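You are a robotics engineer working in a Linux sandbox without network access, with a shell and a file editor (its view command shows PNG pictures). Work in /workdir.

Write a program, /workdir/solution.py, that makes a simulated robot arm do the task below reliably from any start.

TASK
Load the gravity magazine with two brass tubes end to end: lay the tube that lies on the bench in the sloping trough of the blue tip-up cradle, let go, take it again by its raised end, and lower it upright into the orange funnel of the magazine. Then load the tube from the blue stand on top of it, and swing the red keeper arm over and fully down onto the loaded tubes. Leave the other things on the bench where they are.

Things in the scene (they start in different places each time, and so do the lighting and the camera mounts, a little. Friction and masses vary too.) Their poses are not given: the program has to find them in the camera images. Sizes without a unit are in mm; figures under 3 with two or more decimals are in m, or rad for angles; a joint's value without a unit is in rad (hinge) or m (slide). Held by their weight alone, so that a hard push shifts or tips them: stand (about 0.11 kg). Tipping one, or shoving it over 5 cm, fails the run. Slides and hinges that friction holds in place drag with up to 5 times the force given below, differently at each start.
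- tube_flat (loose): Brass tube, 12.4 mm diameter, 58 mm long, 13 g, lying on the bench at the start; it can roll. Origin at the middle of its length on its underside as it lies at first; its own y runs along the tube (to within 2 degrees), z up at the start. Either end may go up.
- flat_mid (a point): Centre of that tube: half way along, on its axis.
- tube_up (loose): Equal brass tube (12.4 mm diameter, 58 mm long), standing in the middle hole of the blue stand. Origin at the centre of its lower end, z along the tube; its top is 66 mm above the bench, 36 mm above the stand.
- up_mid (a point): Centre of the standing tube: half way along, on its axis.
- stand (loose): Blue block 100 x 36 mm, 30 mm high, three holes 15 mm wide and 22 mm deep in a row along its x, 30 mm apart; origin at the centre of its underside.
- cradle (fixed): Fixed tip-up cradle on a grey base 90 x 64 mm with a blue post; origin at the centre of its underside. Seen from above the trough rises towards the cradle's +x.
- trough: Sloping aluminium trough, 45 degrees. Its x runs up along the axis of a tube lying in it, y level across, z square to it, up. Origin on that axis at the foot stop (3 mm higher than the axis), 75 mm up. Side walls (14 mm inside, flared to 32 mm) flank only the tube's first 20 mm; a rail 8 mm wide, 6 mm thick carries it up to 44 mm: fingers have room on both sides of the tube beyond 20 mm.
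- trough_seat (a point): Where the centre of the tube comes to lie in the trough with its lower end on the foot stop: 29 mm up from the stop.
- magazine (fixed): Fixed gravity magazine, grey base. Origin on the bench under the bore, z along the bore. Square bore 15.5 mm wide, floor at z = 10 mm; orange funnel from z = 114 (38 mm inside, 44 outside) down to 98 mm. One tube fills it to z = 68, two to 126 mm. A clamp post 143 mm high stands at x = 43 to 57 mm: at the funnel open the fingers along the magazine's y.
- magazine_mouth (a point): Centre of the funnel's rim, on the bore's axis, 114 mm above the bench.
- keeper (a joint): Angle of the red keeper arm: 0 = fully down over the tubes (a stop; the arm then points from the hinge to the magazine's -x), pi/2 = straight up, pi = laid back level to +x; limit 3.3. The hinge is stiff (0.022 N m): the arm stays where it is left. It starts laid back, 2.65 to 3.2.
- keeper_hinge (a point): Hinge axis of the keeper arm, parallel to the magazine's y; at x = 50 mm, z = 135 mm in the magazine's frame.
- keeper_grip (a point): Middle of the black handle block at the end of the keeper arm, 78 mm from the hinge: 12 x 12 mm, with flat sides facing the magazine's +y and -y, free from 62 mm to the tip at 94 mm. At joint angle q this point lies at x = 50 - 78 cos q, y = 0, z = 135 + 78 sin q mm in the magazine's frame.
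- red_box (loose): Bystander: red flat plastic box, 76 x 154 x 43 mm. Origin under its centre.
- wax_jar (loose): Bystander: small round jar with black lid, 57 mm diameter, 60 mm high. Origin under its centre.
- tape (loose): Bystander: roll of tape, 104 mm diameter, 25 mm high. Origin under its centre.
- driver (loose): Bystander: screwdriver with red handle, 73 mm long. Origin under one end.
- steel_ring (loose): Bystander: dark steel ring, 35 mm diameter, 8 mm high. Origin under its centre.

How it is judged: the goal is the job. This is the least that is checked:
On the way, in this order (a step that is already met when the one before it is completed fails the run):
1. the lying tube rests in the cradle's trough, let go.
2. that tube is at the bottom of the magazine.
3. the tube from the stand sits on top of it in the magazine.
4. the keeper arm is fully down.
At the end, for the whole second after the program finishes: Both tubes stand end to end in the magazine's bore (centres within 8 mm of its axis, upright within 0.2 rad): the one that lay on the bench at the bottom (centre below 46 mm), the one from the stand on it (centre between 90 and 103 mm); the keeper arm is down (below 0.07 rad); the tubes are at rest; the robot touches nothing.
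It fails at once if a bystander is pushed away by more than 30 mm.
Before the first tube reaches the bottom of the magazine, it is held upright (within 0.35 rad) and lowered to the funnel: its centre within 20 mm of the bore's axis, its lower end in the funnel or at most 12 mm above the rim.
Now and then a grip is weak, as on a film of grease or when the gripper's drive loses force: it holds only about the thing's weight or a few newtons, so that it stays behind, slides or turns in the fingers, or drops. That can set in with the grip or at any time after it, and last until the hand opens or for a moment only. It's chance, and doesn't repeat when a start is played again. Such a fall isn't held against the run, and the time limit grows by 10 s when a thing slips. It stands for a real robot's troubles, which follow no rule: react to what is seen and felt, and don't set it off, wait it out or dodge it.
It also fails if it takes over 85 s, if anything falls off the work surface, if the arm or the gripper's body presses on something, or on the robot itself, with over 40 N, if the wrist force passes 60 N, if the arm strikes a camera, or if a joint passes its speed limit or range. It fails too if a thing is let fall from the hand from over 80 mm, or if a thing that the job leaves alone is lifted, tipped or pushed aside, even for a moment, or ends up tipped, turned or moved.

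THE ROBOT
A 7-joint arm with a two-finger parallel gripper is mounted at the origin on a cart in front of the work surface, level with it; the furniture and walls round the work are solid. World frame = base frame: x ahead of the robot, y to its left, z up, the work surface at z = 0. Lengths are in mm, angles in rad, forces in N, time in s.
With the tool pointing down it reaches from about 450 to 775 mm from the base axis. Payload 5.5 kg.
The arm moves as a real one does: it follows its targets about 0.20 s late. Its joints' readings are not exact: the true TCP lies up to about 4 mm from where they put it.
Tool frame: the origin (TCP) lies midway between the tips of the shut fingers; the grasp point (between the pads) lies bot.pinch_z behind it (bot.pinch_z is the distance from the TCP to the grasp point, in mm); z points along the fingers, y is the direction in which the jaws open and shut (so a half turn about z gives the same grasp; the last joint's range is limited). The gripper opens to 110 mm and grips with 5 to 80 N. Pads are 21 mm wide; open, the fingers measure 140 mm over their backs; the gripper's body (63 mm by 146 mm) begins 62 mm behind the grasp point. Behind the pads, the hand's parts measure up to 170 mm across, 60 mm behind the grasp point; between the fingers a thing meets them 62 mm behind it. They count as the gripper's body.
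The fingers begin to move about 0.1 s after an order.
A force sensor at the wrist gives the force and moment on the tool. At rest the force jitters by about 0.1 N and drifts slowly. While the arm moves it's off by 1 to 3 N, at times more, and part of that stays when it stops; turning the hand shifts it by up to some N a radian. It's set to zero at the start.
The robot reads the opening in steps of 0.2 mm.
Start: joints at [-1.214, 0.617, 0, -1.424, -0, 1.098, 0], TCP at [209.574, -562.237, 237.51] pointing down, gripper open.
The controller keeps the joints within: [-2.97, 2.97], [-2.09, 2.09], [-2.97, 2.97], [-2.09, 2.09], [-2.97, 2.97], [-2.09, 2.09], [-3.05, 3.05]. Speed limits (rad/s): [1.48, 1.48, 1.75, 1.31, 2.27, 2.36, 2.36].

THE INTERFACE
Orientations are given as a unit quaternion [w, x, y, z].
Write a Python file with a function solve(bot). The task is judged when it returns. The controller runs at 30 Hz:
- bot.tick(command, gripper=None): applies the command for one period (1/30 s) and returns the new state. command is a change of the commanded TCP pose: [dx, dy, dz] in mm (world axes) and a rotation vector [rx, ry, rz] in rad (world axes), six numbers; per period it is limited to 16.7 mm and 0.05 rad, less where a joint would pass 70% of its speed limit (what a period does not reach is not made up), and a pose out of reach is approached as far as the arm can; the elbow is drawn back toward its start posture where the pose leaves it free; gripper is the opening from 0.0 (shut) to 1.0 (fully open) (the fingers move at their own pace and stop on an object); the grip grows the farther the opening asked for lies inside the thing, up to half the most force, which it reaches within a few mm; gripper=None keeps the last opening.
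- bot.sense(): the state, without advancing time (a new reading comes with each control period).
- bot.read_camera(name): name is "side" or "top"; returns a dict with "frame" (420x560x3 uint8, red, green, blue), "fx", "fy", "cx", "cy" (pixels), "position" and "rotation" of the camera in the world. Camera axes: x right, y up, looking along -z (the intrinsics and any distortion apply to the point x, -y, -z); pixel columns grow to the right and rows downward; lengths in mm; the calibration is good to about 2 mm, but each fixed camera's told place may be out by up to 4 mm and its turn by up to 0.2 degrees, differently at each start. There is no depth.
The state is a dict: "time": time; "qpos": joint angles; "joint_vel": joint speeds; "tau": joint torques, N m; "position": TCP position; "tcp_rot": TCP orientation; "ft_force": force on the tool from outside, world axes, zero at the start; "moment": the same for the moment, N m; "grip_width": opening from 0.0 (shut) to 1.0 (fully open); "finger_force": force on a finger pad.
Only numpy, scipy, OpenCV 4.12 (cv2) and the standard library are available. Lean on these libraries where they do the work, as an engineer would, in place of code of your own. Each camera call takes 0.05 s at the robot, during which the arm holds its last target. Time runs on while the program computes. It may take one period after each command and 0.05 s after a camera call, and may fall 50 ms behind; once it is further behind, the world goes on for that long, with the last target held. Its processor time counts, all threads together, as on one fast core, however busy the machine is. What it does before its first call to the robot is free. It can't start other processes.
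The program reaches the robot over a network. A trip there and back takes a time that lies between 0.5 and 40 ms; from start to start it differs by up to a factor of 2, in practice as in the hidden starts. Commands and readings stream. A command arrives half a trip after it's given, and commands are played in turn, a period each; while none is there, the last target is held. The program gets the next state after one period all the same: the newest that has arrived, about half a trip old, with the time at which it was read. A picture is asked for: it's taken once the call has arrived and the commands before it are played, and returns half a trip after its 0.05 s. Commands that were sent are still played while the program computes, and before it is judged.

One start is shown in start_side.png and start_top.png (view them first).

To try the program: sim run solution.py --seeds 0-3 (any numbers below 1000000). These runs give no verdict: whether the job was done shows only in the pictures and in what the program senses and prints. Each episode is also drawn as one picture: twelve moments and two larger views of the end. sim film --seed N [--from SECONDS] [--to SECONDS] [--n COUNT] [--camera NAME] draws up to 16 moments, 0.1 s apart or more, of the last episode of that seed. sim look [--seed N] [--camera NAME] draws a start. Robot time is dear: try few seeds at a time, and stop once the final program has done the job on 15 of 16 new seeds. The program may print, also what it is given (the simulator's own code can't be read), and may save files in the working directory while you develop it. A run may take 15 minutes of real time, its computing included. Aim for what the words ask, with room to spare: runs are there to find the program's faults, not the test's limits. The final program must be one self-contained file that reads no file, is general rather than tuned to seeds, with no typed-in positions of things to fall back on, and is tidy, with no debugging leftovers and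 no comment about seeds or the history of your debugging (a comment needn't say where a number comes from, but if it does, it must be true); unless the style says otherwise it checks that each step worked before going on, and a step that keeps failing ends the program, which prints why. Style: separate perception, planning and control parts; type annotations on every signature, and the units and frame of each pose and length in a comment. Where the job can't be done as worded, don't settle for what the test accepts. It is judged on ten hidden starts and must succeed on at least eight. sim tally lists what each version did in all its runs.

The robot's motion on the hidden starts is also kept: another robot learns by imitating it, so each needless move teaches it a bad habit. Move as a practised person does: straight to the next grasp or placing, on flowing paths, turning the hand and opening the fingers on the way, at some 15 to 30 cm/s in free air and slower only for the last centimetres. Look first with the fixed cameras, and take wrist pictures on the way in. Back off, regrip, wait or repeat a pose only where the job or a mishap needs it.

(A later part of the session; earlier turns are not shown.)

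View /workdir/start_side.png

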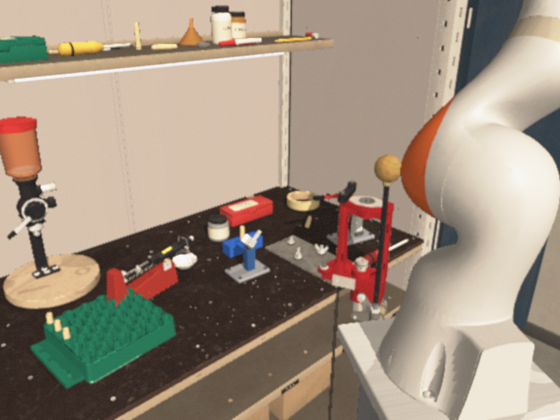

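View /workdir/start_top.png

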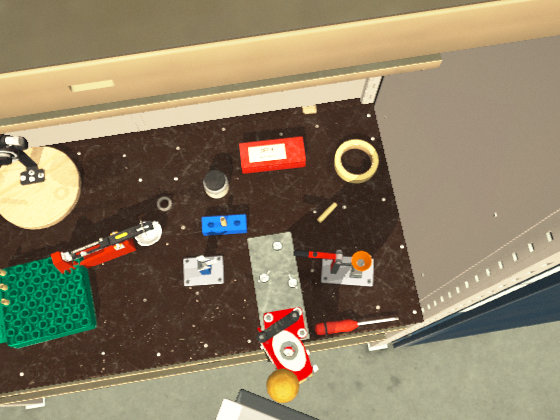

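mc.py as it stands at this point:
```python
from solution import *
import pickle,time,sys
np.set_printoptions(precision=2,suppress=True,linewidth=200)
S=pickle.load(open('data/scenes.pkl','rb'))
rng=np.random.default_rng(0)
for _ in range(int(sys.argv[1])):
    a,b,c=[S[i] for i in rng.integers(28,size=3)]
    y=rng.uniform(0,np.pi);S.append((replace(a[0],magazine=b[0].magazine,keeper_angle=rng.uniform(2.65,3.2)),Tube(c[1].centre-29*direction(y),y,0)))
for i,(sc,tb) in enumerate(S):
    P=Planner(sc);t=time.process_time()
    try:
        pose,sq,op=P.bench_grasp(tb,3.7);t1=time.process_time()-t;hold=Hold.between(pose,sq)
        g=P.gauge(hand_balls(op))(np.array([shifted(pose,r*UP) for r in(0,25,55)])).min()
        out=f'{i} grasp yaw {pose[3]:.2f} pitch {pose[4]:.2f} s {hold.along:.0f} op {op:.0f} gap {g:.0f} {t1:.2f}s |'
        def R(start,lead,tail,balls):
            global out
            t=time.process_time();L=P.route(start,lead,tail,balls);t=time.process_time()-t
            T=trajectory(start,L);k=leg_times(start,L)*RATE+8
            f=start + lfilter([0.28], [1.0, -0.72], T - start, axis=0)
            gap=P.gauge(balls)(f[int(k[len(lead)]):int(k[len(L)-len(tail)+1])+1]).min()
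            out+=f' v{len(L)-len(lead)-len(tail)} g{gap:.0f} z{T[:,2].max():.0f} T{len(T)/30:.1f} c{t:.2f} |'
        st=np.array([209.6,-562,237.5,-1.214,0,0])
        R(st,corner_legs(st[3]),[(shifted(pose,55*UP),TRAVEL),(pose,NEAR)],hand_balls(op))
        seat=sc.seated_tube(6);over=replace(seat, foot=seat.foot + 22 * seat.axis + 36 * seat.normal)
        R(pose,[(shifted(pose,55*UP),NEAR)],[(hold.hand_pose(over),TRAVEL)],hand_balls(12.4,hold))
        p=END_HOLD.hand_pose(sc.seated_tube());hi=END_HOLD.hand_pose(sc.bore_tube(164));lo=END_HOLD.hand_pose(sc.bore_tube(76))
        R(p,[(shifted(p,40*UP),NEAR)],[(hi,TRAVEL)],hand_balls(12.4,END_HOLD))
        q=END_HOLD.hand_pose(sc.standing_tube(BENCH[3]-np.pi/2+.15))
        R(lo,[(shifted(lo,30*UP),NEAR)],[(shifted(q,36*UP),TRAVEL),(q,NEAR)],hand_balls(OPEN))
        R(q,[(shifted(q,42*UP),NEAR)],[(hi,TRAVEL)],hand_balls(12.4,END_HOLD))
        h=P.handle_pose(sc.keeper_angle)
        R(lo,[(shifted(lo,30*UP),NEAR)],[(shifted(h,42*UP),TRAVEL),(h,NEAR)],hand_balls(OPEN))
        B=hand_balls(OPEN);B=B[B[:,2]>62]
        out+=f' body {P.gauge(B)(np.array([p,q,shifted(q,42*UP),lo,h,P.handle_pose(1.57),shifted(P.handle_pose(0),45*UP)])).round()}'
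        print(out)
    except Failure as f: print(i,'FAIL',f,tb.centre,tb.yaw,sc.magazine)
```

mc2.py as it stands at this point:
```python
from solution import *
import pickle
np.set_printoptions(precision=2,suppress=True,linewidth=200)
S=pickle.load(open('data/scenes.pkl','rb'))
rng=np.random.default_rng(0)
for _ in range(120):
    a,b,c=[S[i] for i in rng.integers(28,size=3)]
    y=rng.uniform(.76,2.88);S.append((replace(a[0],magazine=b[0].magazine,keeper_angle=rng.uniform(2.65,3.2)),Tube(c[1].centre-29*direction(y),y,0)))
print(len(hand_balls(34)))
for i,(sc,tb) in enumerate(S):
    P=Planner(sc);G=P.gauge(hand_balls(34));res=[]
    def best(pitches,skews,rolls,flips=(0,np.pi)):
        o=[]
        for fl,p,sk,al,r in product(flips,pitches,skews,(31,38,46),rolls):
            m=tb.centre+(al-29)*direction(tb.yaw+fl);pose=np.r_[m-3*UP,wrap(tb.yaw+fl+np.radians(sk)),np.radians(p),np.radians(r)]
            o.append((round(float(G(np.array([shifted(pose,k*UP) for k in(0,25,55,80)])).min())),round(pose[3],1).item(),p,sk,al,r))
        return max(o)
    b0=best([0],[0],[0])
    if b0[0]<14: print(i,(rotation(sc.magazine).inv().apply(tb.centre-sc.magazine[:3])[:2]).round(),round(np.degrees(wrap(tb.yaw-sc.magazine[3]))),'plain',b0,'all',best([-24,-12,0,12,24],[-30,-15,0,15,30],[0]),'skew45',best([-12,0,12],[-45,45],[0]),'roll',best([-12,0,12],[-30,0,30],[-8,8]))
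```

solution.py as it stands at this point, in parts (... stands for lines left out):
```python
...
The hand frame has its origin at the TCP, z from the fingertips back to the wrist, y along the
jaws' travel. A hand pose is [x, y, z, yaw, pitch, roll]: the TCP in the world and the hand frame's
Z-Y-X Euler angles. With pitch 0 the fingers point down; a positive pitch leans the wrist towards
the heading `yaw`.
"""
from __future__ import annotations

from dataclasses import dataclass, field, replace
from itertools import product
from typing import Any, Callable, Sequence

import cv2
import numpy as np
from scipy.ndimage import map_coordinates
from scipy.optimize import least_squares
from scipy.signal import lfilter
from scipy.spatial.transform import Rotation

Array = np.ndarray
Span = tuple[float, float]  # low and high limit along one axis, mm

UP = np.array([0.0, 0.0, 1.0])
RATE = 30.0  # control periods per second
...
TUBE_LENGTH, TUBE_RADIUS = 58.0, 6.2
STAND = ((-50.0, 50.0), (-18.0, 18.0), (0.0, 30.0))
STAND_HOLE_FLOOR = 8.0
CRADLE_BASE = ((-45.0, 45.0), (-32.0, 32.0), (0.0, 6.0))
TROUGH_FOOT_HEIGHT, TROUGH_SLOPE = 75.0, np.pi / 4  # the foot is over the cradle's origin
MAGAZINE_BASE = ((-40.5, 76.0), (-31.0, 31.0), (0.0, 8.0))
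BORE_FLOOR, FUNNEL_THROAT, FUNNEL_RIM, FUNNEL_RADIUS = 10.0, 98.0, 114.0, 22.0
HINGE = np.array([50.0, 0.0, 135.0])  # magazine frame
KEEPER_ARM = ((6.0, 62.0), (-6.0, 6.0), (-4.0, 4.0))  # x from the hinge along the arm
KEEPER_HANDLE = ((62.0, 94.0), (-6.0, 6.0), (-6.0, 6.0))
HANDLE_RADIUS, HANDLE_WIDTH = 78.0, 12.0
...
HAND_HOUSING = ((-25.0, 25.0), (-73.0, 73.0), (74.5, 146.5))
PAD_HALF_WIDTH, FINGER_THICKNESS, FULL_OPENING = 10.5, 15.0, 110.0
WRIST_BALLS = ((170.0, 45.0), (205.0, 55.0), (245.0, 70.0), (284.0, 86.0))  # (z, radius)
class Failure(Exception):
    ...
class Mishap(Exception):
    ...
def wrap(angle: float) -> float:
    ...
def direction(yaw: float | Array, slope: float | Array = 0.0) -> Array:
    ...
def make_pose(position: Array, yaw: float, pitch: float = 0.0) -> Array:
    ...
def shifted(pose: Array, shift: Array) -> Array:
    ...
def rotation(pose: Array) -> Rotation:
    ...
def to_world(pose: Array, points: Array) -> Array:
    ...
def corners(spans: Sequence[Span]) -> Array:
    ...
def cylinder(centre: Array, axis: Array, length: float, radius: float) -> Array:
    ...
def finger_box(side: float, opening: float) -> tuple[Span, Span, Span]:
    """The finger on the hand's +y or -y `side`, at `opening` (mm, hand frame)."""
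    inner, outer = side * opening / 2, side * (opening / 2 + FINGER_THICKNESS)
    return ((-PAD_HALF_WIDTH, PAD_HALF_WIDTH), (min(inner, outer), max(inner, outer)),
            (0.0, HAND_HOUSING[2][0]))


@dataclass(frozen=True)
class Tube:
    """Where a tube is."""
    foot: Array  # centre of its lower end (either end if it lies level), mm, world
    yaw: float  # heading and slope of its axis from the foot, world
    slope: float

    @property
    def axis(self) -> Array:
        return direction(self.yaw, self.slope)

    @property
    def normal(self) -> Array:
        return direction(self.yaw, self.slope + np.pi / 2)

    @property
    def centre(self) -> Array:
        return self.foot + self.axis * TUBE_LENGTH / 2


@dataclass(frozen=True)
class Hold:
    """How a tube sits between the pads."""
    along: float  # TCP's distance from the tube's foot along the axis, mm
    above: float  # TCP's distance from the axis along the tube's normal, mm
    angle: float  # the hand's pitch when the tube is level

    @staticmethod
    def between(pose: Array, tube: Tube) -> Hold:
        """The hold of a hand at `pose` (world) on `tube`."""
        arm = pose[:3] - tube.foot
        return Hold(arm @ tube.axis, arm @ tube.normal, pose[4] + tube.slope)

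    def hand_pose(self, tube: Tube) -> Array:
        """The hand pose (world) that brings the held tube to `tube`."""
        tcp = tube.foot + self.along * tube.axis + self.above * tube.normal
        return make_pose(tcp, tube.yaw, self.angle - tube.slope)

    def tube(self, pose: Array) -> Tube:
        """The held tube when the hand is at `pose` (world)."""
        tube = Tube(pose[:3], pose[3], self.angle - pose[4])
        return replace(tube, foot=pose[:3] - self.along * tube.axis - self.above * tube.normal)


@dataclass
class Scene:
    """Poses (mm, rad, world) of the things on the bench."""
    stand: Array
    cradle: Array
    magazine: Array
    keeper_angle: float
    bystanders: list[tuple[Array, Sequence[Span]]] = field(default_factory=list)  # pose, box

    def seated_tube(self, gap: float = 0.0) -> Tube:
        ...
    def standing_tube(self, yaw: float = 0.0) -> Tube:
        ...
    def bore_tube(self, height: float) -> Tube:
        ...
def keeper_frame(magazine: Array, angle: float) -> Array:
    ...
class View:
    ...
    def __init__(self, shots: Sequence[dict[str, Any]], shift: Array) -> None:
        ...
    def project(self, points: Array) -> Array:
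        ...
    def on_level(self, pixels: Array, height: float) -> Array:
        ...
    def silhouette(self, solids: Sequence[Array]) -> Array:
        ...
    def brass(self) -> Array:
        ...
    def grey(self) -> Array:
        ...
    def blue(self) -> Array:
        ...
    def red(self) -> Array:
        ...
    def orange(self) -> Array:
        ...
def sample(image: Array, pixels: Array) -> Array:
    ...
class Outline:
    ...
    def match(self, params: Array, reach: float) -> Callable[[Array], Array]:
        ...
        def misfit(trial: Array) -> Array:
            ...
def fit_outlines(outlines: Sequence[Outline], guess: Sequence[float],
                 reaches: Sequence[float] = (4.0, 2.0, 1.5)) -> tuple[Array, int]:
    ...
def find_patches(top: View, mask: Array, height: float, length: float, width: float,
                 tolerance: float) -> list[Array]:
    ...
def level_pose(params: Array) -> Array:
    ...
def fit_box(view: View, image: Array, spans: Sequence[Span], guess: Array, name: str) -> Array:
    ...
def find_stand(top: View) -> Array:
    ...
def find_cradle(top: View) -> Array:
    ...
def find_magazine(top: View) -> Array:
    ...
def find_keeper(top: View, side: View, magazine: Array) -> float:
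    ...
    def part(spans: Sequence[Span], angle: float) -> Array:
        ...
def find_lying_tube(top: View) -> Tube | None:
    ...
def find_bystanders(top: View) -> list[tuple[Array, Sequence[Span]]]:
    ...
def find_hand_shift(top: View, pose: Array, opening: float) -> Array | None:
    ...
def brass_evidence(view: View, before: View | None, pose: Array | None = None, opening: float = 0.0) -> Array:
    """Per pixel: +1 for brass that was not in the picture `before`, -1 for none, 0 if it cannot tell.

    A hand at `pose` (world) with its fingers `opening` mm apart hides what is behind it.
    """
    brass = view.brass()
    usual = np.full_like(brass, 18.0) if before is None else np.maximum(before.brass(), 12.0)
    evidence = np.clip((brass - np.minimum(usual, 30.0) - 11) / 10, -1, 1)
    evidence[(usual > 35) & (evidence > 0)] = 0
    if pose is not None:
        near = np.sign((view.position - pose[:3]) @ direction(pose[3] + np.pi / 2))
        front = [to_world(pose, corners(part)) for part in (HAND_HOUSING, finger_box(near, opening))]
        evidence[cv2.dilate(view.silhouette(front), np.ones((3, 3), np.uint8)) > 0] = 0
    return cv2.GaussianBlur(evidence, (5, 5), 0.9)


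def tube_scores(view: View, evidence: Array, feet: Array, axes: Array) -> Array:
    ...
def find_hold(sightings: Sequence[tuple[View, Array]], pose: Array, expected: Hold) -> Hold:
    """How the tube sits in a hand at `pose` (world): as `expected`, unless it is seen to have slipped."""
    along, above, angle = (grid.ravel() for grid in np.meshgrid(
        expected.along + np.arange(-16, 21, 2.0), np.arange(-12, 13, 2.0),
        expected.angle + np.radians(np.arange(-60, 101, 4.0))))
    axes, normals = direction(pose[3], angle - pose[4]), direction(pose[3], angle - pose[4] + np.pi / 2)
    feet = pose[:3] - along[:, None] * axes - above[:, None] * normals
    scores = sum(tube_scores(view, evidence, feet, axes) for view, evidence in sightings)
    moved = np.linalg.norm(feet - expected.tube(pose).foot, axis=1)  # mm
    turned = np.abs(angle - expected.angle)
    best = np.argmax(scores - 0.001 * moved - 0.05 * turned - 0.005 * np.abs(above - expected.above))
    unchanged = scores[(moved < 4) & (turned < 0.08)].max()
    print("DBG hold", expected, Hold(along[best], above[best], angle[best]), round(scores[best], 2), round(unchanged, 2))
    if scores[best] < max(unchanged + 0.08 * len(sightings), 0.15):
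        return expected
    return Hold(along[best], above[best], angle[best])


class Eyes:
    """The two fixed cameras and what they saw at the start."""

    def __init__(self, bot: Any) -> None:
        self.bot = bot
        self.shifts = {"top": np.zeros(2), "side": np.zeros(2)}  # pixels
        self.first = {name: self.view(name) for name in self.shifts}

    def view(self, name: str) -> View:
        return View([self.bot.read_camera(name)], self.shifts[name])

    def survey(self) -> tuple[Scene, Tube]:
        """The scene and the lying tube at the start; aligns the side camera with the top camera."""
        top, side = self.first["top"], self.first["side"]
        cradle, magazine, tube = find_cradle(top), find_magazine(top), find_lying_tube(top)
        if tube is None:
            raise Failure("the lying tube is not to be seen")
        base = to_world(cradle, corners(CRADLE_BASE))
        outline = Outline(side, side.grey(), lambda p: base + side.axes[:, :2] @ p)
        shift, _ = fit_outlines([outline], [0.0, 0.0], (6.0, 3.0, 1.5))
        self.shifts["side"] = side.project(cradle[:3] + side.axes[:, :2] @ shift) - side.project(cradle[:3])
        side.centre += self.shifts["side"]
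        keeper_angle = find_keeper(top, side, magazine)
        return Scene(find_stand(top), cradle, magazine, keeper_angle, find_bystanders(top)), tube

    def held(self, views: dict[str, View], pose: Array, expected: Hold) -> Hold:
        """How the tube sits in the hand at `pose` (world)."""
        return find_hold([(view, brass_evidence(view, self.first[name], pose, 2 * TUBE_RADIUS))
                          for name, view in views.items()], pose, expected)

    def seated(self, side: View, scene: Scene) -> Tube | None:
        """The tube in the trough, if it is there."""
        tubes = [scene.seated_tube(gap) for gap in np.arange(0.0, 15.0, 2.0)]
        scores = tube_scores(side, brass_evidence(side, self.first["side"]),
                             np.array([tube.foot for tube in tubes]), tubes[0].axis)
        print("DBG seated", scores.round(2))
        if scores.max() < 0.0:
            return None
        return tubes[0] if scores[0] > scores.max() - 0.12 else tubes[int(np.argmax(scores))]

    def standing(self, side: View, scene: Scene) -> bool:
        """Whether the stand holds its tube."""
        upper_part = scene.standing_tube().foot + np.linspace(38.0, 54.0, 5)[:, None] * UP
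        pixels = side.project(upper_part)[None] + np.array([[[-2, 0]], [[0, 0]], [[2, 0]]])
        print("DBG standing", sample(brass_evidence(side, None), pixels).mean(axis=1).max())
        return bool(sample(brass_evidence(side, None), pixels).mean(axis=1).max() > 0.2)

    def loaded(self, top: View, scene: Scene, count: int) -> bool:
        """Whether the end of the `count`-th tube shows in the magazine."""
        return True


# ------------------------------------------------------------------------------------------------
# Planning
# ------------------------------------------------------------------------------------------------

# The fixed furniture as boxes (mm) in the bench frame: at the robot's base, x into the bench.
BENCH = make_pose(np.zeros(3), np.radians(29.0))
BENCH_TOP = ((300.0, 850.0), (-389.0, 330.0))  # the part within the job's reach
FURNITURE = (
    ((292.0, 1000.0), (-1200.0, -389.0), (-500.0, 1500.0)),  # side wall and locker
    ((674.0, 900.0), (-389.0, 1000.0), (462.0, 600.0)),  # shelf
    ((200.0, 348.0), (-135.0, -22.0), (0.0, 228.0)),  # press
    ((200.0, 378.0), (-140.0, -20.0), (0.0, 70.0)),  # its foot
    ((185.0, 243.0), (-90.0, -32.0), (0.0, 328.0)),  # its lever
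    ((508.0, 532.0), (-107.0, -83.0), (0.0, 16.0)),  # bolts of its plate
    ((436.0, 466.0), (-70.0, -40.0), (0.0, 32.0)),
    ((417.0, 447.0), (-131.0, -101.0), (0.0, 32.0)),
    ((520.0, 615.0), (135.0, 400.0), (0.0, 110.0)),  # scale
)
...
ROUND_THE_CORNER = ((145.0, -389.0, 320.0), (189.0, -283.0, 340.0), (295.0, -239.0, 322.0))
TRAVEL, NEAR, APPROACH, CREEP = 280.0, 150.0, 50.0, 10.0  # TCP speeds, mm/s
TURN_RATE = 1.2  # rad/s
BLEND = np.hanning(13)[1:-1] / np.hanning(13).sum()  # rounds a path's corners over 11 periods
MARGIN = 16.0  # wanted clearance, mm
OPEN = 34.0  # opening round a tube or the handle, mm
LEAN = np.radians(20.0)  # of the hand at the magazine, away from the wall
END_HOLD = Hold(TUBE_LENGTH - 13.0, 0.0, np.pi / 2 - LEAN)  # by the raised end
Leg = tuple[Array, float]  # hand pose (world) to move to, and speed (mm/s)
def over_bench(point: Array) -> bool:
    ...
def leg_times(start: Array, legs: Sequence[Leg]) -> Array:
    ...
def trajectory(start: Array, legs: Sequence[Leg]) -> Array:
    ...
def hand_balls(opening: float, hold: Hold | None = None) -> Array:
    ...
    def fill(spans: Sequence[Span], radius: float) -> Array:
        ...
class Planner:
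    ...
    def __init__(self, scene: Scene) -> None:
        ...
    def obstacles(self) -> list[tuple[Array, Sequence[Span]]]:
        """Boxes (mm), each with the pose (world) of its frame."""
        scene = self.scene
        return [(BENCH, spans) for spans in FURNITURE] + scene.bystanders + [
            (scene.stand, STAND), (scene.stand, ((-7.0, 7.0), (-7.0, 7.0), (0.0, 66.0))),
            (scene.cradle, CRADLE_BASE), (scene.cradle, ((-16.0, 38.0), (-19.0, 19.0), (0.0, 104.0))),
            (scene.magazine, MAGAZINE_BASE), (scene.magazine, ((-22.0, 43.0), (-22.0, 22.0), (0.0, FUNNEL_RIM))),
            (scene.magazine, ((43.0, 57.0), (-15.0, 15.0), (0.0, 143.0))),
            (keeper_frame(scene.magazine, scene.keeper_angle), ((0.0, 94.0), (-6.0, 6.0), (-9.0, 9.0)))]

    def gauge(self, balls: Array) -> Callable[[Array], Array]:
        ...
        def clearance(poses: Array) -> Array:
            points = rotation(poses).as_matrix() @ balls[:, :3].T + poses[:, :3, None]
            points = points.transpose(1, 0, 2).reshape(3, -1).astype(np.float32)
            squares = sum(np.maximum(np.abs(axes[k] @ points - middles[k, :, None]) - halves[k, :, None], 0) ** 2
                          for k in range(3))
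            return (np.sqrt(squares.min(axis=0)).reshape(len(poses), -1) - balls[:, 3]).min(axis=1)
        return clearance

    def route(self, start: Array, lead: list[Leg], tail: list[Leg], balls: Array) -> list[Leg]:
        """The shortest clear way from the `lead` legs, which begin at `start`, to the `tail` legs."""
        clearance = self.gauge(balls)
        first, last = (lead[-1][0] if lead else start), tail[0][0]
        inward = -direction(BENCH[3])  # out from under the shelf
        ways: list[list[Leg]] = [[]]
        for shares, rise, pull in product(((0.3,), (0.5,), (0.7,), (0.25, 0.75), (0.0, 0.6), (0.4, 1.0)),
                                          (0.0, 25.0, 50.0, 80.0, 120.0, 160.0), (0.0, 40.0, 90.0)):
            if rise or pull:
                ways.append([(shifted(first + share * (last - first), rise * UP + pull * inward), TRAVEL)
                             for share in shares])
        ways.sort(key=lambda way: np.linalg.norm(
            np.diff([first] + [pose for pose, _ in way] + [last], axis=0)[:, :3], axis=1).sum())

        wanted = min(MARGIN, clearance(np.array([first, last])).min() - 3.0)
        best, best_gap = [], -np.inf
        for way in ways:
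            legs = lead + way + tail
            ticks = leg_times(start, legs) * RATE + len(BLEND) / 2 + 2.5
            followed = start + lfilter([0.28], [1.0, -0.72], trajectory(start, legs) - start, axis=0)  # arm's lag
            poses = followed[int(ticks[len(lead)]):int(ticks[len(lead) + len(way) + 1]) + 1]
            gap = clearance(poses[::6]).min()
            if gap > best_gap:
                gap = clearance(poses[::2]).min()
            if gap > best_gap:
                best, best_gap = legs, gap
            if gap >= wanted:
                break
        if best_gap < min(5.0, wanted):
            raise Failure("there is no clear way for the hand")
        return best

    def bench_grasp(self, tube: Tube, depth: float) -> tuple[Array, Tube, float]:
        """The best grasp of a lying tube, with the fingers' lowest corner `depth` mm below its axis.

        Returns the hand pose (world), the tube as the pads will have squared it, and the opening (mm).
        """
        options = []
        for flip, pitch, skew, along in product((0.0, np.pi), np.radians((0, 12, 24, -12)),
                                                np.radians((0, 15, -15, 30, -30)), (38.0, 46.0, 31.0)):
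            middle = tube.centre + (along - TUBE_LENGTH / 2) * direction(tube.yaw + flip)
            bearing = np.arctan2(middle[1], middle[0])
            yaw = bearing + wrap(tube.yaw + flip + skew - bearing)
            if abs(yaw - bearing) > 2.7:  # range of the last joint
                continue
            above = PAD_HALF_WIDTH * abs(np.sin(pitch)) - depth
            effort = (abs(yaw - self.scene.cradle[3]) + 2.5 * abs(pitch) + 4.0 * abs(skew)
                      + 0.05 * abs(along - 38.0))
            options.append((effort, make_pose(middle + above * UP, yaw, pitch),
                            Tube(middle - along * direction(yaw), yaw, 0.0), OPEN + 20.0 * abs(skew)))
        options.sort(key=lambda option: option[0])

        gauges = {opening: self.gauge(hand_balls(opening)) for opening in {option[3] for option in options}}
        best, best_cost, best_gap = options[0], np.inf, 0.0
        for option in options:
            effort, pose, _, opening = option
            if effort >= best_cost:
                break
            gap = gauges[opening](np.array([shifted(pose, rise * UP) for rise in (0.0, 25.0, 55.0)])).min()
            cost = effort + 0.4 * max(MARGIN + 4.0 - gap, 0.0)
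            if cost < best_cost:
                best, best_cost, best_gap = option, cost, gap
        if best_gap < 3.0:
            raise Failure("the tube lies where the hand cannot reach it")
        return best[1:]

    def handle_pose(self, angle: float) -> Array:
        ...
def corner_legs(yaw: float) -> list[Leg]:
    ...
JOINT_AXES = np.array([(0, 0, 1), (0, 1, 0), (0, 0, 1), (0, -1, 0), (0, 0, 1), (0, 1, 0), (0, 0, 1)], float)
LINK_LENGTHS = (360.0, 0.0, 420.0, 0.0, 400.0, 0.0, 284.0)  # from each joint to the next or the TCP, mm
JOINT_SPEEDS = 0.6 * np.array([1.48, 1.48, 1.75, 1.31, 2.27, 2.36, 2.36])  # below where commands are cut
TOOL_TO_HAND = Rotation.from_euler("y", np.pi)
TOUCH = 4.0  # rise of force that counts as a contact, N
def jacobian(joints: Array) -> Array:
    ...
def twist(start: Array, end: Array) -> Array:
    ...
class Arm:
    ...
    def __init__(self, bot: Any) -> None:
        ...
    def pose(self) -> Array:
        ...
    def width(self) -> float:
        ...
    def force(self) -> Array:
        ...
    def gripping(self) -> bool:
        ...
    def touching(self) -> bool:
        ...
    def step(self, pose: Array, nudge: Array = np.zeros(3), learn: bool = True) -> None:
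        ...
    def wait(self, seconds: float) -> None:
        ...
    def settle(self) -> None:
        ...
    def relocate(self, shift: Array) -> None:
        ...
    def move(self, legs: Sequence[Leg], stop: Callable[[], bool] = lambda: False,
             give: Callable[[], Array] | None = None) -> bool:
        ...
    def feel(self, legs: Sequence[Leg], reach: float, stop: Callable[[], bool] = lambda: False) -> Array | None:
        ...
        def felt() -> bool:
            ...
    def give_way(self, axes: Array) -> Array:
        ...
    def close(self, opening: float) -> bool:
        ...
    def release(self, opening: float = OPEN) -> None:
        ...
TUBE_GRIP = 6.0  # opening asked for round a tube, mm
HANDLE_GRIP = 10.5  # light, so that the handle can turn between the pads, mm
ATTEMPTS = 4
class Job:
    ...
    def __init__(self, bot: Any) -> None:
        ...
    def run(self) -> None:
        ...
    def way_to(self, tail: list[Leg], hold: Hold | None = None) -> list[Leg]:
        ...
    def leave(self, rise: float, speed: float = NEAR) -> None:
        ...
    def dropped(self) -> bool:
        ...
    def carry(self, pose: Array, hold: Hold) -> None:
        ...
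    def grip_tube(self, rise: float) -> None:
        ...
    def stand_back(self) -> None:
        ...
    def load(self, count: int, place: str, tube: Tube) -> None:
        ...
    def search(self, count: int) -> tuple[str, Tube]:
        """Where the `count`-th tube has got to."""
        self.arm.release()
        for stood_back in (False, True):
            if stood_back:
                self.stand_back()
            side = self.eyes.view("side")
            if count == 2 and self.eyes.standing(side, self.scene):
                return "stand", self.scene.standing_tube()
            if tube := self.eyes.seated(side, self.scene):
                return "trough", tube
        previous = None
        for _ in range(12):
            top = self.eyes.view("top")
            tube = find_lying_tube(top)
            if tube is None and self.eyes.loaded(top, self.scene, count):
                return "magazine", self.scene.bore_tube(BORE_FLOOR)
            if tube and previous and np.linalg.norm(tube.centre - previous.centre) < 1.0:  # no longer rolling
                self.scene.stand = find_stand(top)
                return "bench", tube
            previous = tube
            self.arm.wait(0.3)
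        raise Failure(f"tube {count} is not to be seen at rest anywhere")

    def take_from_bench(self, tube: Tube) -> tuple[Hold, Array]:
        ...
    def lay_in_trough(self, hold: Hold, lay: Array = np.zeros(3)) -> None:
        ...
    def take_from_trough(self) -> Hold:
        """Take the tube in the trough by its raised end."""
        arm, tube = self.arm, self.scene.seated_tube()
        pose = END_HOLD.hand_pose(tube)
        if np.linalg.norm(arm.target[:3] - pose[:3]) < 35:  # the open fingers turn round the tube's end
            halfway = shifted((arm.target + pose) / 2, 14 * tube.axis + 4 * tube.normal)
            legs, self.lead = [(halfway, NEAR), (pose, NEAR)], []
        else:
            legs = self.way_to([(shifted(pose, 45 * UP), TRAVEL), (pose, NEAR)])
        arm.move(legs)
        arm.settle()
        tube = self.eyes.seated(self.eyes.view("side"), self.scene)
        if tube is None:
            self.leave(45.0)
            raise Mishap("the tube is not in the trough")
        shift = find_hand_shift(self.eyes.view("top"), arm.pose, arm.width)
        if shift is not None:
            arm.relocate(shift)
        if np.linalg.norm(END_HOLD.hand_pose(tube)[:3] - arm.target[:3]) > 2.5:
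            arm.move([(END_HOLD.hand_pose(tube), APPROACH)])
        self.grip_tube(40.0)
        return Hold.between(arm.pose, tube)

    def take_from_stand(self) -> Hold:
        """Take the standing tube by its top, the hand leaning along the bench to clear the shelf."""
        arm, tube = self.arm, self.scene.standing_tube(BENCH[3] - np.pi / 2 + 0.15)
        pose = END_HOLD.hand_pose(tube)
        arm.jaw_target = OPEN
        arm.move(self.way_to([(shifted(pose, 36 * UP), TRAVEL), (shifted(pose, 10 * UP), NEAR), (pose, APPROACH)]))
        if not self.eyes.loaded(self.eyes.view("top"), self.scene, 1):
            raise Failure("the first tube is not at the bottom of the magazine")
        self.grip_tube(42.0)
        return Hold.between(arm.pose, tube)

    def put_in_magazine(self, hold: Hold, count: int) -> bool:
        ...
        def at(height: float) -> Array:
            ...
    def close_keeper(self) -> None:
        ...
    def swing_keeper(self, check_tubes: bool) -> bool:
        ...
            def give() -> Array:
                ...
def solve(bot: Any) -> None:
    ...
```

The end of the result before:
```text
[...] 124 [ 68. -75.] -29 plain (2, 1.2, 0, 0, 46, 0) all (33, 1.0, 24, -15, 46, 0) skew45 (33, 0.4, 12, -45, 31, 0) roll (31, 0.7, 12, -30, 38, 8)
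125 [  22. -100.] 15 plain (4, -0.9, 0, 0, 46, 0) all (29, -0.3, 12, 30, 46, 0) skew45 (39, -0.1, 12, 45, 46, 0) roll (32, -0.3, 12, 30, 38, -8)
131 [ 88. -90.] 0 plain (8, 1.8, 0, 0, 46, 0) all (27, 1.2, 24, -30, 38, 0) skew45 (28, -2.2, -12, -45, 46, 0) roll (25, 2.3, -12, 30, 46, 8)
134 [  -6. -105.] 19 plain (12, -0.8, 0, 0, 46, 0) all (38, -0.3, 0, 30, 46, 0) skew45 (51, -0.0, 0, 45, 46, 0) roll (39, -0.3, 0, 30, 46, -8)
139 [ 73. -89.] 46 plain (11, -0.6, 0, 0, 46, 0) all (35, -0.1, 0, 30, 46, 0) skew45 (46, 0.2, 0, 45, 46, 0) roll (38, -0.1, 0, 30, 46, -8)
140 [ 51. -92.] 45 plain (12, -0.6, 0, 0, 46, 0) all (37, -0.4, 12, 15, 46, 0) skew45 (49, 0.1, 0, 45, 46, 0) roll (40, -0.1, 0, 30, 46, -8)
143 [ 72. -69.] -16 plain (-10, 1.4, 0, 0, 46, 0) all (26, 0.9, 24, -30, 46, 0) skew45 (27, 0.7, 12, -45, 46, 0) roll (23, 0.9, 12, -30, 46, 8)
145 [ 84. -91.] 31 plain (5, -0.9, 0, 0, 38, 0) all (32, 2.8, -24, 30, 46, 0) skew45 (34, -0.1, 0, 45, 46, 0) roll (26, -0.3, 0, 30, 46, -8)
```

```bash
cd /workdir; python3 - <<'E'
s=open('solution.py').read()
a=s.index("    def route(");b=s.index("    def bench_grasp")
s=s[:a]+'''    def route(self, start: Array, lead: list[Leg], tail: list[Leg], balls: Array) -> list[Leg]:
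        """A short, clear way from the `lead` legs, which begin at `start`, to the `tail` legs."""
        clearance = self.gauge(balls)
        first, last = (lead[-1][0] if lead else start), tail[0][0]
        wanted = min(MARGIN, clearance(np.array([first, last])).min() - 2.0)

        def legs_via(way: Array) -> list[Leg]:
            return lead + [(pose, TRAVEL) for pose in way] + tail

        def lack(way: Array) -> Array:
            """Clearance (mm) that is wanting along the way, which the arm follows with its lag."""
            legs = legs_via(way)
            ticks = leg_times(start, legs) * RATE + len(BLEND) / 2 + 2.5
            followed = start + lfilter([0.28], [1.0, -0.72], trajectory(start, legs) - start, axis=0)
            poses = followed[int(ticks[len(lead)]):int(ticks[len(lead) + len(way) + 1]) + 1:2]
            return np.maximum(wanted - clearance(poses), 0.0)

        def length(way: Array) -> float:
            return np.linalg.norm(np.diff([first, *way, last], axis=0)[:, :3], axis=1).sum()

        def cost(way: Array) -> float:
            return length(way) + 3.0 * np.sum(lack(way) ** 2)

        def detour(shares: Sequence[float], rise: float, pull: float) -> Array:
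            shift = rise * UP - pull * direction(BENCH[3])  # up, and out from under the shelf
            return np.array([shifted(first + share * (last - first), shift) for share in shares])

        ways = [detour(*choice) for choice in product(
            ((0.3,), (0.5,), (0.7,), (0.25, 0.75), (0.0, 0.6), (0.4, 1.0)),
            (0.0, 25.0, 50.0, 80.0, 120.0), (0.0, 40.0, 80.0))]
        best, best_cost = ways[0], np.inf
        for way in sorted(ways, key=length):
            if length(way) >= best_cost:
                break
            if (way_cost := cost(way)) < best_cost:
                best, best_cost = way, way_cost

        if lack(best).max() > 4.0:  # a tight spot: shape the way freely, the hand's turn included
            seed = best if len(best) == 2 else np.array([best[0], (best[0] + last) / 2])
            scale = np.array([40.0, 40.0, 40.0, 0.4, 0.2, 0.0])
            fit = minimize(lambda x: cost(seed + x.reshape(2, 6) * scale), np.zeros(12), method="Nelder-Mead",
                           options={"maxfev": 250, "initial_simplex": np.eye(13, 12), "adaptive": True})
            best = seed + fit.x.reshape(2, 6) * scale
            if wanted - lack(best).max() < min(5.0, wanted - 4.0):
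                raise Failure("there is no clear way for the hand")
        return legs_via(best)

'''+s[b:]
s=s.replace("import least_squares","import least_squares, minimize")
a=s.index("        return [(BENCH, spans) for spans in FURNITURE]");b=s.index("            (scene.magazine, MAGAZINE_BASE)")
s=s[:a]+'''        trough = make_pose(scene.seated_tube().foot, scene.cradle[3], -TROUGH_SLOPE)
        stand_top = STAND_HOLE_FLOOR + TUBE_LENGTH if scene.stand_loaded else 1.0
        return [(BENCH, spans) for spans in FURNITURE] + scene.bystanders + [
            (scene.stand, STAND), (scene.stand, ((-7.0, 7.0), (-7.0, 7.0), (0.0, stand_top))),
            (scene.cradle, CRADLE_BASE), (scene.cradle, ((-8.0, 22.0), (-12.0, 12.0), (0.0, 70.0))),
            (trough, ((-4.0, 20.0), (-18.0, 18.0), (-12.0, 15.0))), (trough, ((0.0, 44.0), (-4.0, 4.0), (-12.0, -6.0))),
'''+s[b:]
s=s.replace("    bystanders: list[tuple[Array, Sequence[Span]]] = field(default_factory=list)  # pose, box\n","    bystanders: list[tuple[Array, Sequence[Span]]]  # pose and bounding box\n    stand_loaded: bool = True\n").replace("dataclass, field, replace","dataclass, replace")
s=s.replace("self.grip_tube(40.0)","self.grip_tube(50.0)").replace("self.grip_tube(42.0)","self.grip_tube(46.0)\n        self.scene.stand_loaded = False")
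s=s.replace("""                return "stand", self.scene.standing_tube()""","""                self.scene.stand_loaded = True
                return "stand", self.scene.standing_tube()""")
s=s.replace("""    evidence[(usual > 35) & (evidence > 0)] = 0
""","""    evidence[((usual > 35) | (view.red() > 45)) & (evidence > 0)] = 0
    press = view.silhouette([to_world(BENCH, corners(spans)) for spans in PRESS])
    evidence[cv2.dilate(press * (view.g < 85), np.ones((3, 3), np.uint8)) > 0] = 0
""")
s=s.replace("""FURNITURE = (
""","""PRESS = (((200.0, 348.0), (-135.0, -22.0), (0.0, 228.0)),  # frame
         ((185.0, 243.0), (-90.0, -32.0), (0.0, 328.0)))  # lever
FURNITURE = PRESS + (
""")
s=s.replace("""    ((200.0, 348.0), (-135.0, -22.0), (0.0, 228.0)),  # press
    ((200.0, 378.0), (-140.0, -20.0), (0.0, 70.0)),  # its foot
    ((185.0, 243.0), (-90.0, -32.0), (0.0, 328.0)),  # its lever
""","""    ((200.0, 378.0), (-140.0, -20.0), (0.0, 70.0)),  # foot of the press
""")
open('solution.py','w').write(s)
s=open('mc.py').read()
s=s.replace("40*UP","50*UP").replace("R(q,[(shifted(q,42","sc.stand_loaded=False;R(q,[(shifted(q,46").replace("rng.uniform(0,np.pi)","rng.uniform(.76,2.88)").replace("    P=Planner(sc)","    sc.stand_loaded=True;P=Planner(sc)")
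open('mc.py','w').write(s)
E
OMP_NUM_THREADS=1 python3 mc.py 120 > mc.out; head -28 mc.out; echo; grep -E "FAIL| g(-|[0-9] )|c0\.[3-9]" mc.out
```

```text
0 grasp yaw -2.15 pitch 0.00 s 31 op 34 gap 20 0.01s | v2 g19 z337 T4.1 c0.07 | v1 g14 z140 T1.9 c0.01 | v2 g22 z241 T1.8 c0.02 | v2 g19 z181 T2.0 c0.02 | v1 g15 z209 T1.8 c0.02 | v1 g16 z182 T1.3 c0.00 | body [63. 16. 57. 34. 31. 54. 74.]
1 grasp yaw -2.36 pitch 0.00 s 38 op 34 gap 49 0.01s | v2 g16 z337 T4.2 c0.02 | v1 g14 z145 T1.9 c0.01 | v1 g16 z209 T1.8 c0.01 | v1 g16 z193 T2.1 c0.03 | v2 g15 z226 T2.0 c0.03 | v2 g15 z175 T1.3 c0.01 | body [56. 19. 53. 34. 36. 64. 75.]
2 grasp yaw -1.74 pitch 0.00 s 38 op 34 gap 27 0.01s | v1 g15 z337 T4.1 c0.03 | v2 g16 z146 T1.8 c0.01 | v1 g15 z216 T1.8 c0.01 | v2 g19 z181 T2.1 c0.02 | v1 g22 z229 T2.0 c0.03 | v1 g22 z182 T1.3 c0.01 | body [63. 15. 46. 34. 37. 78. 79.]
3 grasp yaw -2.07 pitch 0.00 s 38 op 34 gap 53 0.01s | v1 g16 z337 T4.1 c0.02 | v1 g15 z145 T1.9 c0.01 | v2 g17 z218 T1.9 c0.02 | v2 g23 z210 T2.2 c0.04 | v1 g20 z221 T1.9 c0.02 | v2 g19 z194 T1.3 c0.00 | body [63. 16. 57. 34. 21. 44. 80.]
4 grasp yaw -1.26 pitch 0.00 s 38 op 34 gap 21 0.01s | v2 g18 z337 T4.2 c0.04 | v2 g13 z167 T1.9 c0.02 | v1 g19 z216 T1.8 c0.01 | v2 g15 z181 T2.1 c0.02 | v1 g20 z229 T2.0 c0.03 | v1 g23 z185 T1.4 c0.01 | body [63. 24. 57. 34. 36. 80. 88.]
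5 grasp yaw -0.32 pitch 0.21 s 38 op 39 gap 28 0.01s | v2 g15 z337 T4.1 c0.04 | v2 g9 z237 T2.2 c0.07 | v1 g17 z209 T1.7 c0.01 | v1 g16 z193 T2.1 c0.04 | v1 g15 z209 T2.0 c0.03 | v1 g18 z190 T1.3 c0.00 | body [61. 19. 49. 34. 34. 71. 85.]
6 grasp yaw -2.26 pitch 0.00 s 38 op 34 gap 52 0.01s | v1 g16 z337 T4.1 c0.02 | v1 g16 z145 T2.1 c0.01 | v1 g20 z216 T1.8 c0.02 | v1 g15 z193 T2.0 c0.03 | v1 g19 z221 T1.9 c0.02 | v1 g18 z189 T1.3 c0.00 | body [63. 30. 58. 34. 34. 58. 66.]
7 grasp yaw -0.26 pitch 0.00 s 38 op 34 gap 33 0.01s | v1 g20 z337 T4.2 c0.00 | v1 g16 z149 T1.8 c0.02 | v1 g16 z209 T1.7 c0.01 | v1 g13 z192 T2.0 c0.04 | v1 g14 z209 T1.9 c0.04 | v2 g17 z186 T1.3 c0.00 | body [37. 16. 57. 34. 34. 79. 75.]
8 grasp yaw -0.22 pitch 0.21 s 38 op 39 gap 23 0.01s | v1 g15 z337 T4.2 c0.06 | v1 g10 z162 T1.9 c0.04 | v1 g18 z216 T1.9 c0.01 | v1 g16 z194 T2.1 c0.03 | v1 g17 z229 T2.0 c0.03 | v2 g15 z178 T1.3 c0.01 | body [47. 42. 47. 34. 35. 83. 76.]
9 grasp yaw 1.26 pitch 0.42 s 38 op 39 gap 25 0.02s | v2 g13 z337 T4.8 c0.15 | v2 g13 z148 T2.7 c0.40 | v1 g16 z209 T1.8 c0.01 | v2 g14 z209 T2.1 c0.05 | v1 g14 z229 T1.9 c0.04 | v1 g19 z194 T1.3 c0.00 | body [62. 16. 55. 34. 33. 65. 65.]
10 grasp yaw -1.23 pitch 0.00 s 38 op 34 gap 16 0.01s | v2 g18 z337 T4.1 c0.03 | v1 g18 z160 T1.9 c0.03 | v1 g19 z215 T1.7 c0.01 | v2 g23 z210 T2.1 c0.04 | v1 g18 z221 T1.8 c0.02 | v1 g18 z191 T1.3 c0.00 | body [53. 19. 49. 34. 34. 63. 57.]
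11 grasp yaw -1.68 pitch -0.21 s 38 op 44 gap 22 0.01s | v1 g19 z337 T4.1 c0.03 | v1 g14 z146 T1.8 c0.01 | v2 g17 z218 T1.7 c0.01 | v1 g18 z176 T1.9 c0.02 | v1 g15 z209 T1.8 c0.02 | v1 g21 z179 T1.3 c0.01 | body [35. 21. 59. 34. 33. 53. 68.]
12 grasp yaw -2.04 pitch 0.00 s 38 op 34 gap 26 0.01s | v2 g17 z337 T4.1 c0.05 | v1 g13 z145 T1.8 c0.01 | v1 g22 z229 T1.9 c0.02 | v1 g17 z176 T2.0 c0.02 | v1 g20 z221 T1.9 c0.02 | v2 g14 z173 T1.3 c0.01 | body [63. 18. 55. 34. 36. 61. 93.]
13 grasp yaw -2.35 pitch 0.00 s 38 op 34 gap 43 0.01s | v1 g17 z337 T4.1 c0.03 | v1 g14 z145 T2.2 c0.02 | v1 g16 z209 T1.8 c0.01 | v2 g25 z209 T2.1 c0.04 | v2 g16 z226 T1.8 c0.02 | v1 g17 z184 T1.3 c0.00 | body [63. 27. 56. 34. 34. 69. 57.]
14 grasp yaw -0.34 pitch 0.00 s 38 op 34 gap 20 0.01s | v1 g17 z337 T4.1 c0.03 | v2 g16 z146 T1.8 c0.01 | v2 g16 z218 T1.9 c0.01 | v1 g17 z176 T2.0 c0.02 | v1 g20 z221 T1.9 c0.02 | v1 g22 z183 T1.3 c0.01 | body [63. 12. 54. 34. 25. 54. 93.]
15 grasp yaw -0.38 pitch 0.00 s 46 op 34 gap 20 0.01s | v1 g14 z337 T4.1 c0.03 | v1 g13 z198 T2.2 c0.05 | v1 g16 z209 T1.8 c0.01 | v1 g17 z193 T2.0 c0.03 | v1 g18 z229 T1.9 c0.03 | v2 g15 z176 T1.3 c0.01 | body [48. 42. 47. 34. 36. 78. 75.]
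16 grasp yaw -2.38 pitch 0.00 s 38 op 34 gap 36 0.01s | v1 g15 z337 T4.1 c0.05 | v1 g13 z145 T2.1 c0.01 | v1 g16 z209 T1.9 c0.01 | v1 g16 z193 T2.2 c0.04 | v1 g14 z209 T2.0 c0.04 | v1 g18 z190 T1.3 c0.00 | body [62. 16. 57. 34. 34. 69. 83.]
17 grasp yaw -1.18 pitch 0.00 s 38 op 34 gap 26 0.01s | v1 g17 z337 T4.1 c0.02 | v1 g13 z145 T1.8 c0.01 | v1 g15 z209 T1.7 c0.01 | v2 g20 z180 T2.0 c0.02 | v1 g23 z229 T1.9 c0.03 | v1 g21 z177 T1.3 c0.01 | body [63. 17. 57. 34. 38. 74. 65.]
18 grasp yaw -2.11 pitch 0.00 s 38 op 34 gap 25 0.01s | v2 g17 z337 T4.1 c0.04 | v1 g14 z145 T2.0 c0.01 | v2 g16 z218 T1.9 c0.01 | v1 g16 z193 T2.0 c0.03 | v1 g20 z221 T1.9 c0.02 | v1 g23 z185 T1.4 c0.01 | body [31. 46. 59. 34. 36. 63. 83.]
19 grasp yaw -0.45 pitch 0.00 s 38 op 34 gap 25 0.01s | v2 g16 z337 T4.1 c0.02 | v2 g12 z196 T2.0 c0.04 | v1 g16 z209 T1.8 c0.01 | v1 g15 z193 T2.0 c0.03 | v1 g14 z209 T1.9 c0.04 | v1 g17 z186 T1.3 c0.00 | body [63. 19. 45. 34. 34. 79. 63.]
20 grasp yaw -0.47 pitch 0.00 s 38 op 34 gap 46 0.01s | v2 g24 z337 T4.1 c0.00 | v1 g17 z149 T1.8 c0.01 | v1 g23 z255 T1.8 c0.02 | v1 g15 z193 T2.0 c0.03 | v1 g20 z221 T1.9 c0.02 | v1 g17 z193 T1.3 c0.00 | body [54. 10. 50. 34. 18. 43. 76.]
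21 grasp yaw 0.93 pitch 0.21 s 38 op 39 gap 20 0.01s | v1 g17 z337 T4.7 c0.08 | v1 g10 z200 T2.5 c0.07 | v1 g16 z209 T1.8 c0.01 | v1 g17 z193 T2.0 c0.03 | v1 g16 z229 T1.9 c0.03 | v2 g15 z174 T1.3 c0.01 | body [63. 15. 55. 34. 36. 76. 86.]
22 grasp yaw -0.91 pitch 0.21 s 46 op 34 gap 18 0.01s | v1 g17 z337 T4.1 c0.04 | v1 g17 z179 T1.9 c0.02 | v1 g16 z209 T1.7 c0.01 | v1 g17 z193 T2.0 c0.03 | v1 g16 z229 T1.9 c0.03 | v2 g15 z175 T1.3 c0.01 | body [59. 15. 56. 34. 36. 80. 82.]
23 grasp yaw -0.46 pitch 0.00 s 38 op 34 gap 31 0.01s | v1 g18 z337 T4.1 c0.01 | v2 g15 z146 T1.9 c0.01 | v1 g15 z229 T1.9 c0.02 | v2 g18 z181 T2.1 c0.02 | v1 g20 z221 T1.9 c0.02 | v2 g16 z180 T1.3 c0.01 | body [63. 14. 54. 34. 25. 50. 88.]
24 grasp yaw -2.38 pitch 0.00 s 38 op 34 gap 32 0.01s | v1 g16 z337 T4.1 c0.04 | v1 g14 z145 T2.1 c0.01 | v1 g21 z229 T1.9 c0.01 | v2 g19 z181 T2.0 c0.02 | v1 g20 z221 T1.9 c0.02 | v2 g15 z174 T1.3 c0.01 | body [63. 21. 52. 34. 36. 52. 71.]
25 grasp yaw -1.76 pitch 0.00 s 38 op 34 gap 56 0.01s | v2 g16 z337 T4.1 c0.02 | v1 g14 z145 T1.9 c0.01 | v1 g19 z216 T1.9 c0.02 | v2 g17 z210 T2.2 c0.04 | v2 g15 z227 T2.0 c0.02 | v1 g19 z197 T1.3 c0.00 | body [42. 24. 60. 34. 29. 47. 81.]
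26 grasp yaw -0.49 pitch 0.00 s 38 op 34 gap 46 0.01s | v2 g16 z337 T4.1 c0.02 | v1 g15 z145 T1.8 c0.01 | v2 g17 z218 T1.8 c0.01 | v1 g16 z176 T2.0 c0.02 | v1 g20 z221 T1.9 c0.02 | v1 g22 z181 T1.3 c0.01 | body [63. 15. 56. 34. 26. 51. 88.]
27 grasp yaw -1.06 pitch 0.00 s 38 op 34 gap 36 0.01s | v2 g15 z337 T4.1 c0.03 | v1 g14 z145 T1.7 c0.01 | v1 g15 z209 T1.7 c0.01 | v1 g16 z177 T2.0 c0.02 | v1 g15 z209 T1.9 c0.02 | v1 g20 z175 T1.3 c0.01 | body [39. 29. 52. 34. 31. 58. 93.]

5 grasp yaw -0.32 pitch 0.21 s 38 op 39 gap 28 0.01s | v2 g15 z337 T4.1 c0.04 | v2 g9 z237 T2.2 c0.07 | v1 g17 z209 T1.7 c0.01 | v1 g16 z193 T2.1 c0.04 | v1 g15 z209 T2.0 c0.03 | v1 g18 z190 T1.3 c0.00 | body [61. 19. 49. 34. 34. 71. 85.]
9 grasp yaw 1.26 pitch 0.42 s 38 op 39 gap 25 0.02s | v2 g13 z337 T4.8 c0.15 | v2 g13 z148 T2.7 c0.40 | v1 g16 z209 T1.8 c0.01 | v2 g14 z209 T2.1 c0.05 | v1 g14 z229 T1.9 c0.04 | v1 g19 z194 T1.3 c0.00 | body [62. 16. 55. 34. 33. 65. 65.]
33 grasp yaw 1.39 pitch 0.42 s 46 op 39 gap 23 0.02s | v2 g16 z337 T6.4 c0.92 | v2 g16 z155 T2.7 c0.02 | v1 g17 z209 T1.9 c0.01 | v2 g18 z210 T2.2 c0.05 | v1 g15 z209 T2.0 c0.04 | v1 g19 z196 T1.3 c0.00 | body [63. 24. 57. 34. 33. 78. 79.]
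45 grasp yaw 1.18 pitch 0.21 s 46 op 34 gap 20 0.01s | v2 g16 z337 T5.7 c0.50 | v2 g18 z188 T2.9 c0.42 | v1 g17 z209 T1.7 c0.01 | v2 g15 z210 T2.1 c0.04 | v1 g15 z209 T1.9 c0.03 | v1 g19 z194 T1.3 c0.00 | body [47. 15. 56. 34. 33. 78. 75.]
47 grasp yaw -2.13 pitch -0.21 s 38 op 44 gap 26 0.02s | v2 g16 z337 T5.8 c0.42 | v2 g14 z146 T2.5 c0.30 | v2 g15 z218 T1.8 c0.01 | v2 g18 z210 T2.2 c0.04 | v1 g14 z209 T2.0 c0.04 | v1 g19 z194 T1.3 c0.00 | body [47. 42. 47. 34. 33. 76. 86.]
49 grasp yaw -2.00 pitch -0.21 s 38 op 44 gap 17 0.02s | v2 g15 z337 T5.7 c0.44 | v2 g13 z146 T2.7 c0.33 | v1 g16 z209 T1.8 c0.01 | v2 g15 z181 T2.0 c0.02 | v2 g19 z226 T1.9 c0.03 | v2 g15 z175 T1.3 c0.01 | body [42. 24. 60. 34. 36. 71. 85.]
53 grasp yaw -0.31 pitch 0.21 s 46 op 44 gap 23 0.02s | v2 g24 z337 T4.1 c0.05 | v1 g9 z199 T2.0 c0.06 | v1 g15 z209 T1.7 c0.01 | v2 g20 z180 T1.9 c0.02 | v1 g22 z229 T1.9 c0.02 | v1 g21 z178 T1.3 c0.01 | body [59. 10. 50. 34. 38. 71. 85.]
66 grasp yaw 1.11 pitch 0.42 s 38 op 44 gap 22 0.02s | v2 g18 z337 T5.6 c0.53 | v2 g14 z148 T2.8 c0.43 | v1 g15 z209 T1.6 c0.01 | v2 g19 z180 T2.0 c0.02 | v1 g23 z229 T1.9 c0.03 | v1 g22 z181 T1.3 c0.01 | body [54. 19. 53. 34. 37. 78. 75.]
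86 grasp yaw -0.58 pitch 0.21 s 31 op 44 gap 12 0.02s | v2 g9 z337 T4.1 c0.04 | v2 g9 z194 T2.1 c0.04 | v1 g16 z209 T1.7 c0.01 | v1 g15 z176 T1.9 c0.02 | v1 g23 z229 T1.9 c0.02 | v1 g21 z177 T1.3 c0.01 | body [62. 16. 57. 34. 38. 71. 85.]
88 grasp yaw -2.25 pitch -0.21 s 38 op 34 gap 22 0.01s | v1 g14 z337 T4.2 c0.07 | v2 g13 z146 T2.4 c0.32 | v1 g16 z209 T1.8 c0.01 | v2 g17 z181 T2.0 c0.02 | v1 g22 z229 T2.0 c0.03 | v1 g22 z183 T1.3 c0.01 | body [47. 42. 47. 34. 36. 80. 88.]
91 grasp yaw -2.23 pitch -0.21 s 38 op 34 gap 24 0.01s | v2 g15 z337 T4.3 c0.07 | v2 g15 z205 T3.2 c0.41 | v1 g17 z209 T1.8 c0.01 | v2 g15 z210 T2.1 c0.04 | v1 g15 z209 T1.9 c0.04 | v1 g19 z195 T1.3 c0.00 | body [42. 24. 60. 34. 33. 79. 75.]
99 grasp yaw 1.31 pitch 0.42 s 38 op 39 gap 20 0.02s | v2 g16 z337 T5.1 c0.52 | v2 g12 z197 T3.4 c0.56 | v1 g19 z216 T1.8 c0.01 | v2 g23 z210 T2.1 c0.04 | v1 g15 z209 T1.9 c0.03 | v1 g17 z186 T1.3 c0.00 | body [31. 46. 59. 34. 34. 78. 75.]
102 grasp yaw -1.70 pitch -0.21 s 31 op 34 gap 19 0.01s | v2 g18 z337 T4.2 c0.05 | v2 g12 z141 T2.5 c0.30 | v1 g16 z209 T1.8 c0.01 | v2 g19 z181 T2.0 c0.02 | v2 g16 z226 T1.9 c0.02 | v1 g22 z182 T1.3 c0.01 | body [47. 42. 47. 34. 37. 80. 82.]
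104 grasp yaw -1.78 pitch -0.21 s 31 op 39 gap 18 0.01s | v2 g14 z337 T4.2 c0.06 | v2 g13 z216 T2.6 c0.33 | v1 g18 z209 T1.8 c0.01 | v1 g23 z229 T2.1 c0.05 | v1 g15 z209 T1.9 c0.03 | v1 g19 z197 T1.3 c0.00 | body [35. 21. 59. 33. 33. 78. 75.]
110 grasp yaw -2.18 pitch -0.21 s 38 op 34 gap 20 0.01s | v2 g16 z337 T6.0 c0.40 | v2 g14 z146 T2.6 c0.34 | v1 g17 z209 T1.7 c0.01 | v1 g16 z193 T2.0 c0.03 | v1 g15 z209 T1.9 c0.03 | v1 g17 z183 T1.3 c0.00 | body [52. 16. 57. 34. 34. 76. 86.]
123 grasp yaw 0.84 pitch 0.21 s 38 op 39 gap 21 0.02s | v1 g13 z337 T4.6 c0.07 | v2 g14 z146 T2.8 c0.40 | v1 g16 z209 T1.7 c0.01 | v2 g20 z181 T2.0 c0.02 | v1 g23 z229 T1.9 c0.03 | v1 g21 z179 T1.3 c0.01 | body [63. 15. 56. 34. 37. 78. 75.]
124 grasp yaw 0.97 pitch 0.21 s 46 op 39 gap 20 0.02s | v1 g15 z337 T4.6 c0.06 | v2 g13 z152 T2.6 c0.34 | v1 g16 z209 T1.8 c0.01 | v1 g16 z193 T2.1 c0.03 | v1 g18 z229 T2.0 c0.03 | v2 g15 z177 T1.3 c0.01 | body [63. 19. 49. 34. 35. 80. 82.]
131 grasp yaw -1.89 pitch -0.21 s 38 op 44 gap 18 0.02s | v2 g14 z337 T4.2 c0.31 | v2 g16 z146 T2.6 c0.31 | v1 g17 z209 T2.0 c0.01 | v1 g17 z193 T2.0 c0.03 | v2 g19 z226 T2.0 c0.03 | v1 g18 z188 T1.3 c0.00 | body [62. 16. 55. 34. 34. 83. 76.]
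141 grasp yaw -2.20 pitch -0.21 s 38 op 34 gap 24 0.01s | v2 g15 z337 T4.1 c0.05 | v2 g14 z192 T2.4 c0.32 | v1 g19 z216 T1.8 c0.01 | v1 g17 z193 T2.0 c0.03 | v1 g16 z209 T1.9 c0.03 | v1 g16 z182 T1.3 c0.00 | body [42. 24. 60. 34. 35. 78. 75.]
143 grasp yaw 0.92 pitch 0.42 s 38 op 44 gap 24 0.02s | v2 g16 z337 T5.6 c0.48 | v2 g13 z148 T2.5 c0.35 | v1 g15 z209 T1.7 c0.01 | v1 g16 z176 T2.0 c0.02 | v2 g20 z226 T2.0 c0.02 | v1 g21 z177 T1.3 c0.01 | body [63. 19. 49. 34. 38. 80. 88.]
```

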